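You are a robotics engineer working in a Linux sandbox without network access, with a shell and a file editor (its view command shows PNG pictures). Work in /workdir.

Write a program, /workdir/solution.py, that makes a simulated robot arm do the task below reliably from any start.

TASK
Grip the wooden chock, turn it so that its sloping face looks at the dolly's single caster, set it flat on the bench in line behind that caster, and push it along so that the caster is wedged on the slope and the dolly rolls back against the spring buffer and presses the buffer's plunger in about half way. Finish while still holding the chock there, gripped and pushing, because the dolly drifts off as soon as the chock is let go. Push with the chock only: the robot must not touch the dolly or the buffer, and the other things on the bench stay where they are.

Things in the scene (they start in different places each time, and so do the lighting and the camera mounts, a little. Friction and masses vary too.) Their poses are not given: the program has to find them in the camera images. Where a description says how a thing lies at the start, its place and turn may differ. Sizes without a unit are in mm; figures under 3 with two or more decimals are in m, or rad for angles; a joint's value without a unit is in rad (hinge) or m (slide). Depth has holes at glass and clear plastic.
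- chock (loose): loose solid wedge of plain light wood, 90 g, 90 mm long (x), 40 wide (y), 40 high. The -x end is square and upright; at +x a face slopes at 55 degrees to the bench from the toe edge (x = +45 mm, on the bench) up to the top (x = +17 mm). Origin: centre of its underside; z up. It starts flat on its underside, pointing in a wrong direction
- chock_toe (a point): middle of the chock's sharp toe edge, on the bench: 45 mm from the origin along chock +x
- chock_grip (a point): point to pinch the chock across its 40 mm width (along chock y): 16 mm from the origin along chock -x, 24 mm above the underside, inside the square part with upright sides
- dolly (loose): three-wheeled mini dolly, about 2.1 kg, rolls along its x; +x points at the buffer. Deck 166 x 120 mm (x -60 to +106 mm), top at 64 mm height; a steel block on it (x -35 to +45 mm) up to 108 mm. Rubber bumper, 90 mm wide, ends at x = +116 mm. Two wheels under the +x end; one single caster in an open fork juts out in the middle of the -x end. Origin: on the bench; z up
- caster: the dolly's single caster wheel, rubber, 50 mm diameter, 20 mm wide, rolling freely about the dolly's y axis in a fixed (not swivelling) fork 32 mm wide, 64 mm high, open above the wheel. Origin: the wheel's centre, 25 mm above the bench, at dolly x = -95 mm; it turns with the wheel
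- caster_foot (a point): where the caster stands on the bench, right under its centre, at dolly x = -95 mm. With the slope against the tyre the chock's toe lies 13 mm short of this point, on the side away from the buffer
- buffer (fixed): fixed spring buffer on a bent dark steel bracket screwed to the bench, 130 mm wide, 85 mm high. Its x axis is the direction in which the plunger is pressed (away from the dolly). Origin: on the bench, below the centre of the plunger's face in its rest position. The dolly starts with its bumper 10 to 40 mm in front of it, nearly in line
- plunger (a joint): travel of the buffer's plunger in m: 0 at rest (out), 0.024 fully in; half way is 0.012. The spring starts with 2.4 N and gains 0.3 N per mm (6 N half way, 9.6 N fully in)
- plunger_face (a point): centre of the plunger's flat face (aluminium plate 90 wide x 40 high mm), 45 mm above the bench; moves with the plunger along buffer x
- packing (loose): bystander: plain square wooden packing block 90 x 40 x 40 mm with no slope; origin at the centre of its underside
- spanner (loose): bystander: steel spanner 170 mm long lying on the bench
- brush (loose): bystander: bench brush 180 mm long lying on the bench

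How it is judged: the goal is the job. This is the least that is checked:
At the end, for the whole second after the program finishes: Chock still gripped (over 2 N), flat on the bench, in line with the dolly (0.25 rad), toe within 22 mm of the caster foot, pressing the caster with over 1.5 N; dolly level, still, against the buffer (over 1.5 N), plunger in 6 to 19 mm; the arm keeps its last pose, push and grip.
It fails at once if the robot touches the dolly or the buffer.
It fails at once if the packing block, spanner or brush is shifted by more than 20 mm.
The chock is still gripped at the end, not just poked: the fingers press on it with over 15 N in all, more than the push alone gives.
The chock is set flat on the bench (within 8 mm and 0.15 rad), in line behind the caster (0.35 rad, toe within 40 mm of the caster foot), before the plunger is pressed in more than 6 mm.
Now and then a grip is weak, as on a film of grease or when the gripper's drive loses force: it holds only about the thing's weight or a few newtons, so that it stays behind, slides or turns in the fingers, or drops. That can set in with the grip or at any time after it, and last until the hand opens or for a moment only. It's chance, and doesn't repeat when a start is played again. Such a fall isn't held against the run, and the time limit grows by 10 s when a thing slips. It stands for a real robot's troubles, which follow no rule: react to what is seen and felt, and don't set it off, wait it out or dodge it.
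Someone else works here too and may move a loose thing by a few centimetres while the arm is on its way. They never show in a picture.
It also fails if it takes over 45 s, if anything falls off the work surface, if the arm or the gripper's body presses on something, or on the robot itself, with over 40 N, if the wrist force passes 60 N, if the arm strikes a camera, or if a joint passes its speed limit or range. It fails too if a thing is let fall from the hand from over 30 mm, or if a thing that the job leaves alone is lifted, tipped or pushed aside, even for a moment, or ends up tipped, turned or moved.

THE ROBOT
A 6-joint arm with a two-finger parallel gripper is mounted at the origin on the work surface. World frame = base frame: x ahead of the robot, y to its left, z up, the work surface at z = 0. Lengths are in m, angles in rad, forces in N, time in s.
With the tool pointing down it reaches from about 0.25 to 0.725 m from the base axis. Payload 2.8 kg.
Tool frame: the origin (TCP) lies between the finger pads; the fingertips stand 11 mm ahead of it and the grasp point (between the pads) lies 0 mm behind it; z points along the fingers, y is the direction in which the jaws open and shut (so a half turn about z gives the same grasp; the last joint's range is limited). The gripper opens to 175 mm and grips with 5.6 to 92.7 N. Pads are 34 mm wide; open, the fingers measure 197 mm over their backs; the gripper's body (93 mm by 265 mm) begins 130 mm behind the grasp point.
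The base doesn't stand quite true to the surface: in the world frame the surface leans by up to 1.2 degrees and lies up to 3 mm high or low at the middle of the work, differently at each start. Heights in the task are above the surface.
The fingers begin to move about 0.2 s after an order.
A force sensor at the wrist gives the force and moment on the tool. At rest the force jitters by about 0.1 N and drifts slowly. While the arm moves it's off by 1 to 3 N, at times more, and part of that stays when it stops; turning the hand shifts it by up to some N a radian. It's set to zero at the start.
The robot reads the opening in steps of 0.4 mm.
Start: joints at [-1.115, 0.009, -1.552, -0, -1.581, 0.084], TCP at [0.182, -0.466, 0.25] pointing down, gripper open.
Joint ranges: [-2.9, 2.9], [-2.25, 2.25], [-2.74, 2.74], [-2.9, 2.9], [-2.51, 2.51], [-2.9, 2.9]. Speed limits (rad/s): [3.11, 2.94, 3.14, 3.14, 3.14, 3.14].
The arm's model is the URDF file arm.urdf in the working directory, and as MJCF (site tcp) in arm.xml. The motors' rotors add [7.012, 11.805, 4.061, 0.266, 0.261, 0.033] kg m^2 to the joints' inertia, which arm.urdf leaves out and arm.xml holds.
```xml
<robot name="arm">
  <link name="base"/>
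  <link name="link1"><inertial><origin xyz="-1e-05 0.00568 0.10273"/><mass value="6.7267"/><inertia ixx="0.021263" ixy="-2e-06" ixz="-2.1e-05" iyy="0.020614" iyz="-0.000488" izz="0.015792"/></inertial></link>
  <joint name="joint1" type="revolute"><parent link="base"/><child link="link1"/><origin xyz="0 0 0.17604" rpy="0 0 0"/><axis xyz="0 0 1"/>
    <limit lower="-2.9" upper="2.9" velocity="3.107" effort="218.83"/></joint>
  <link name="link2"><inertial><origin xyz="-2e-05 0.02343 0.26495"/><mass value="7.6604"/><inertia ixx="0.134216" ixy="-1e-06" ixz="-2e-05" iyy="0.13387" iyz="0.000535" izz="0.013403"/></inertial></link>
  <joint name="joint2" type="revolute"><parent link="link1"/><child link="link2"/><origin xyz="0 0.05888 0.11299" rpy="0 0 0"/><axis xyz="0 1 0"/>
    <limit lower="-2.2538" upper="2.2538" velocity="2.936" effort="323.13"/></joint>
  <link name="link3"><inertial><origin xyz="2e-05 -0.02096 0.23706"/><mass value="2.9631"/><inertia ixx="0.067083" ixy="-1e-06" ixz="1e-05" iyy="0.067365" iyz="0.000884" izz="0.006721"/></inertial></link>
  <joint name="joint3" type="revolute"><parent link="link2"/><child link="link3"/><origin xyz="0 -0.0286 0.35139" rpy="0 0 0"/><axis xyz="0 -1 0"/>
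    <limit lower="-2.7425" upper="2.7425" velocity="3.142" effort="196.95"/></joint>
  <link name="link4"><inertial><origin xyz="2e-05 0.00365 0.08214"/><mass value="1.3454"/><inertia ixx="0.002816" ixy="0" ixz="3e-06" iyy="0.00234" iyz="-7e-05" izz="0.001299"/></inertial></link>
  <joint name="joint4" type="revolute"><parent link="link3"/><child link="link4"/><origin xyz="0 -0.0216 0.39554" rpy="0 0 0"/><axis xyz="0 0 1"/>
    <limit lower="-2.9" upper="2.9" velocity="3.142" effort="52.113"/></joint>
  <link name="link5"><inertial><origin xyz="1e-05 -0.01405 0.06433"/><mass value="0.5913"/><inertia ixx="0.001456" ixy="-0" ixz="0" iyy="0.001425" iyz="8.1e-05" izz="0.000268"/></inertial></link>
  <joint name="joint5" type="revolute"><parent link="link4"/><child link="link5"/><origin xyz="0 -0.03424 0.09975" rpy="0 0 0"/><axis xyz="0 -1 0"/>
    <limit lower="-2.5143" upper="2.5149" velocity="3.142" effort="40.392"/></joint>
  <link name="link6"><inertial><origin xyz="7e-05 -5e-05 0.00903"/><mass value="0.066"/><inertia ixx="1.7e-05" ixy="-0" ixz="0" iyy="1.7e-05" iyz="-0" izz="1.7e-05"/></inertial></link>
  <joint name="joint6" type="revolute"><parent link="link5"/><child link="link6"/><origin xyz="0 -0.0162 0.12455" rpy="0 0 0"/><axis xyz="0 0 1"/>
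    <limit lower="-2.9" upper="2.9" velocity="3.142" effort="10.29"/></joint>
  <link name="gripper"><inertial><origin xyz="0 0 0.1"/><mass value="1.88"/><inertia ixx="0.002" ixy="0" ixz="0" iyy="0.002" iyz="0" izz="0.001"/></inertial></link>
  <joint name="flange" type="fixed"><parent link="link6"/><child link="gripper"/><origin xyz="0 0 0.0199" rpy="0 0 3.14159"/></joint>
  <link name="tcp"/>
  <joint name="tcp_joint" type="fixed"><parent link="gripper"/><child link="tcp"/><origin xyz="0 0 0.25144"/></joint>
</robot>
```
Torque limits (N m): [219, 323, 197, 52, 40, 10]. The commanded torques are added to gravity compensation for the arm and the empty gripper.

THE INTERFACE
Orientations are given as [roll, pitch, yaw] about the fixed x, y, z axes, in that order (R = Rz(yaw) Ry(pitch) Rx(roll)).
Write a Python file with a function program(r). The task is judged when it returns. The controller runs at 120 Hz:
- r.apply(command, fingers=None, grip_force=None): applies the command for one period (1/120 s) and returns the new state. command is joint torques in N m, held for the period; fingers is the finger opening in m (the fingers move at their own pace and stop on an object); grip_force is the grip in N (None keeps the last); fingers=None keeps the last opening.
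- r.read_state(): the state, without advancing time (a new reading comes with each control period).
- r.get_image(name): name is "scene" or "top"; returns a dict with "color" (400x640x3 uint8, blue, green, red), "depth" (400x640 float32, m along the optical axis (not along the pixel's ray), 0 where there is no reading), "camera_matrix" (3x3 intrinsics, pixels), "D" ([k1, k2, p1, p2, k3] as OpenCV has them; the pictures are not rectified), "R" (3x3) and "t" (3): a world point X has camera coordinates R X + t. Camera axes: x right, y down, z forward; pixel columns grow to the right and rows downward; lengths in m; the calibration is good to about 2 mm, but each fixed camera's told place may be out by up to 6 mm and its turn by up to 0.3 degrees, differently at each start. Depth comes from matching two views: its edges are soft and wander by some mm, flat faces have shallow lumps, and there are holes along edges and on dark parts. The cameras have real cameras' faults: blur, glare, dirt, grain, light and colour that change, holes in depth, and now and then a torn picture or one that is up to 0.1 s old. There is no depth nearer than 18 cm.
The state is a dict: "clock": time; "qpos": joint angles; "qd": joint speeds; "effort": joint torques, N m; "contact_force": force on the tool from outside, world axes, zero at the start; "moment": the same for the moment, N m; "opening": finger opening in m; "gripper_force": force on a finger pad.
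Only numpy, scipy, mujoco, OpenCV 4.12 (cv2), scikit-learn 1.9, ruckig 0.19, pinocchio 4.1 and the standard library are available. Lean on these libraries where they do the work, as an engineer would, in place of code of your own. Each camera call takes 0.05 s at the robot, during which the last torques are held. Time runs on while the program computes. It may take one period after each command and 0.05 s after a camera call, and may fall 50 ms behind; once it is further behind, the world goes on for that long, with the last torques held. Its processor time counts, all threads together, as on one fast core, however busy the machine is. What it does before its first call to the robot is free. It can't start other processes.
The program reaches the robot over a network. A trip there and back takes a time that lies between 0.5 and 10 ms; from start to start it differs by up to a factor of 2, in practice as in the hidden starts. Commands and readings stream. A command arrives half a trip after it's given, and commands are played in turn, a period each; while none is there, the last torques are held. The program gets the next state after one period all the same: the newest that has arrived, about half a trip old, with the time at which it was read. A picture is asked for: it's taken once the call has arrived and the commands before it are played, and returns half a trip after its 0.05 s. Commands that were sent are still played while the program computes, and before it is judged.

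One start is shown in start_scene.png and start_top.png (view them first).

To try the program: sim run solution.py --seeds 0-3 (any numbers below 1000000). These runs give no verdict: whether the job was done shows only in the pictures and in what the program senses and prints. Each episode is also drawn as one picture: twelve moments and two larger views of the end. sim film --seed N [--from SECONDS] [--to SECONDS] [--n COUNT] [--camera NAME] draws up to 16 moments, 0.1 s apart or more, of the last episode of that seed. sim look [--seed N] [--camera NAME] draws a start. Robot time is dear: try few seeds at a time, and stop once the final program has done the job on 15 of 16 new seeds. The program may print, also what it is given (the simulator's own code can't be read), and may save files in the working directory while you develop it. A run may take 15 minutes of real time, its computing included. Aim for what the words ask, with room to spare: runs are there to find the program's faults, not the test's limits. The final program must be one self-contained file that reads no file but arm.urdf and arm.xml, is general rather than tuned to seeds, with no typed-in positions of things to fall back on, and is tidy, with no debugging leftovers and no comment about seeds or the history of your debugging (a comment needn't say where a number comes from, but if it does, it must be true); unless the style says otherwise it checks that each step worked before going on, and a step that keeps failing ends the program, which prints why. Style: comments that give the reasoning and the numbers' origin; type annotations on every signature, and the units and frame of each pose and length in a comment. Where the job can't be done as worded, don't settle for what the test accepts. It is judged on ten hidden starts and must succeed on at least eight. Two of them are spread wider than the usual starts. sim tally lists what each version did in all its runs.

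View /workdir/start_scene.png

View /workdir/start_top.png

```bash
cd /workdir; ls -la; cat arm.xml; sim --help; nproc; python -V
```

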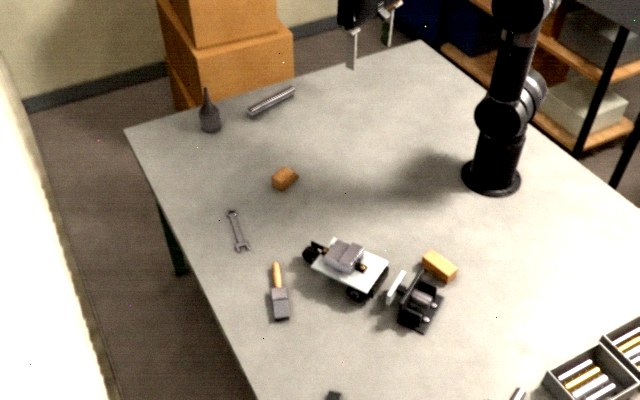

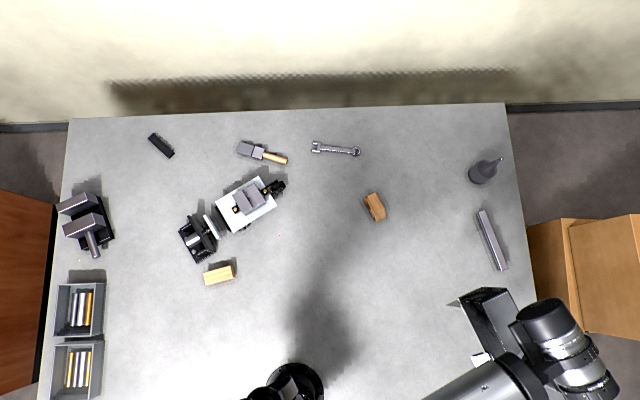

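```text
total 716
drwxr-xr-x  3 agent agent   4096 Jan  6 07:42 .
drwxr-xr-x 23 root  root    4096 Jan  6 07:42 ..
-rw-r--r--  1 agent agent   3052 Jan  1  1970 arm.urdf
-rw-r--r--  1 agent agent   2090 Jan  1  1970 arm.xml
drwxr-xr-x  2 agent agent   4096 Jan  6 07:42 pics
-rw-r--r--  1 agent agent 377381 Jan  1  1970 start_scene.png
-rw-r--r--  1 agent agent 330555 Jan  1  1970 start_top.png
<mujoco model="arm">
  <compiler angle="radian" eulerseq="XYZ"/>
  <worldbody>
    <body name="link1" pos="0 0 0.17604" euler="0 0 0">
      <joint name="joint1" axis="0 0 1" range="-2.9 2.9" armature="7.01"/>
      <inertial pos="-1e-05 0.00568 0.10273" mass="6.7267" fullinertia="0.021263 0.020614 0.015792 -2e-06 -2.1e-05 -0.000488"/>
      <body name="link2" pos="0 0.05888 0.11299" euler="0 0 0">
        <joint name="joint2" axis="0 1 0" range="-2.2538 2.2538" armature="11.8"/>
        <inertial pos="-2e-05 0.02343 0.26495" mass="7.6604" fullinertia="0.134216 0.13387 0.013403 -1e-06 -2e-05 0.000535"/>
        <body name="link3" pos="0 -0.0286 0.35139" euler="0 0 0">
          <joint name="joint3" axis="0 -1 0" range="-2.7425 2.7425" armature="4.06"/>
          <inertial pos="2e-05 -0.02096 0.23706" mass="2.9631" fullinertia="0.067083 0.067365 0.006721 -1e-06 1e-05 0.000884"/>
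          <body name="link4" pos="0 -0.0216 0.39554" euler="0 0 0">
            <joint name="joint4" axis="0 0 1" range="-2.9 2.9" armature="0.266"/>
            <inertial pos="2e-05 0.00365 0.08214" mass="1.3454" fullinertia="0.002816 0.00234 0.001299 0 3e-06 -7e-05"/>
            <body name="link5" pos="0 -0.03424 0.09975" euler="0 0 0">
              <joint name="joint5" axis="0 -1 0" range="-2.5143 2.5149" armature="0.261"/>
              <inertial pos="1e-05 -0.01405 0.06433" mass="0.5913" fullinertia="0.001456 0.001425 0.000268 -0 0 8.1e-05"/>
              <body name="link6" pos="0 -0.0162 0.12455" euler="0 0 0">
                <joint name="joint6" axis="0 0 1" range="-2.9 2.9" armature="0.0325"/>
                <inertial pos="7e-05 -5e-05 0.00903" mass="0.066" fullinertia="1.7e-05 1.7e-05 1.7e-05 -0 0 -0"/>
                <body name="gripper" pos="0 0 0.0199" euler="0 0 3.14159">
                  <inertial pos="0 0 0.100" mass="1.88" diaginertia="0.002 0.002 0.001"/>
                  <site name="tcp" pos="0 0 0.25144"/>
                </body>
              </body>
            </body>
          </body>
        </body>
      </body>
    </body>
  </worldbody>
</mujoco>usage: sim [-h] {run,look,film,tally} ...

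positional arguments:
  {run,look,film,tally}

options:
  -h, --help            show this help message and exit
4
Python 3.13.15
```

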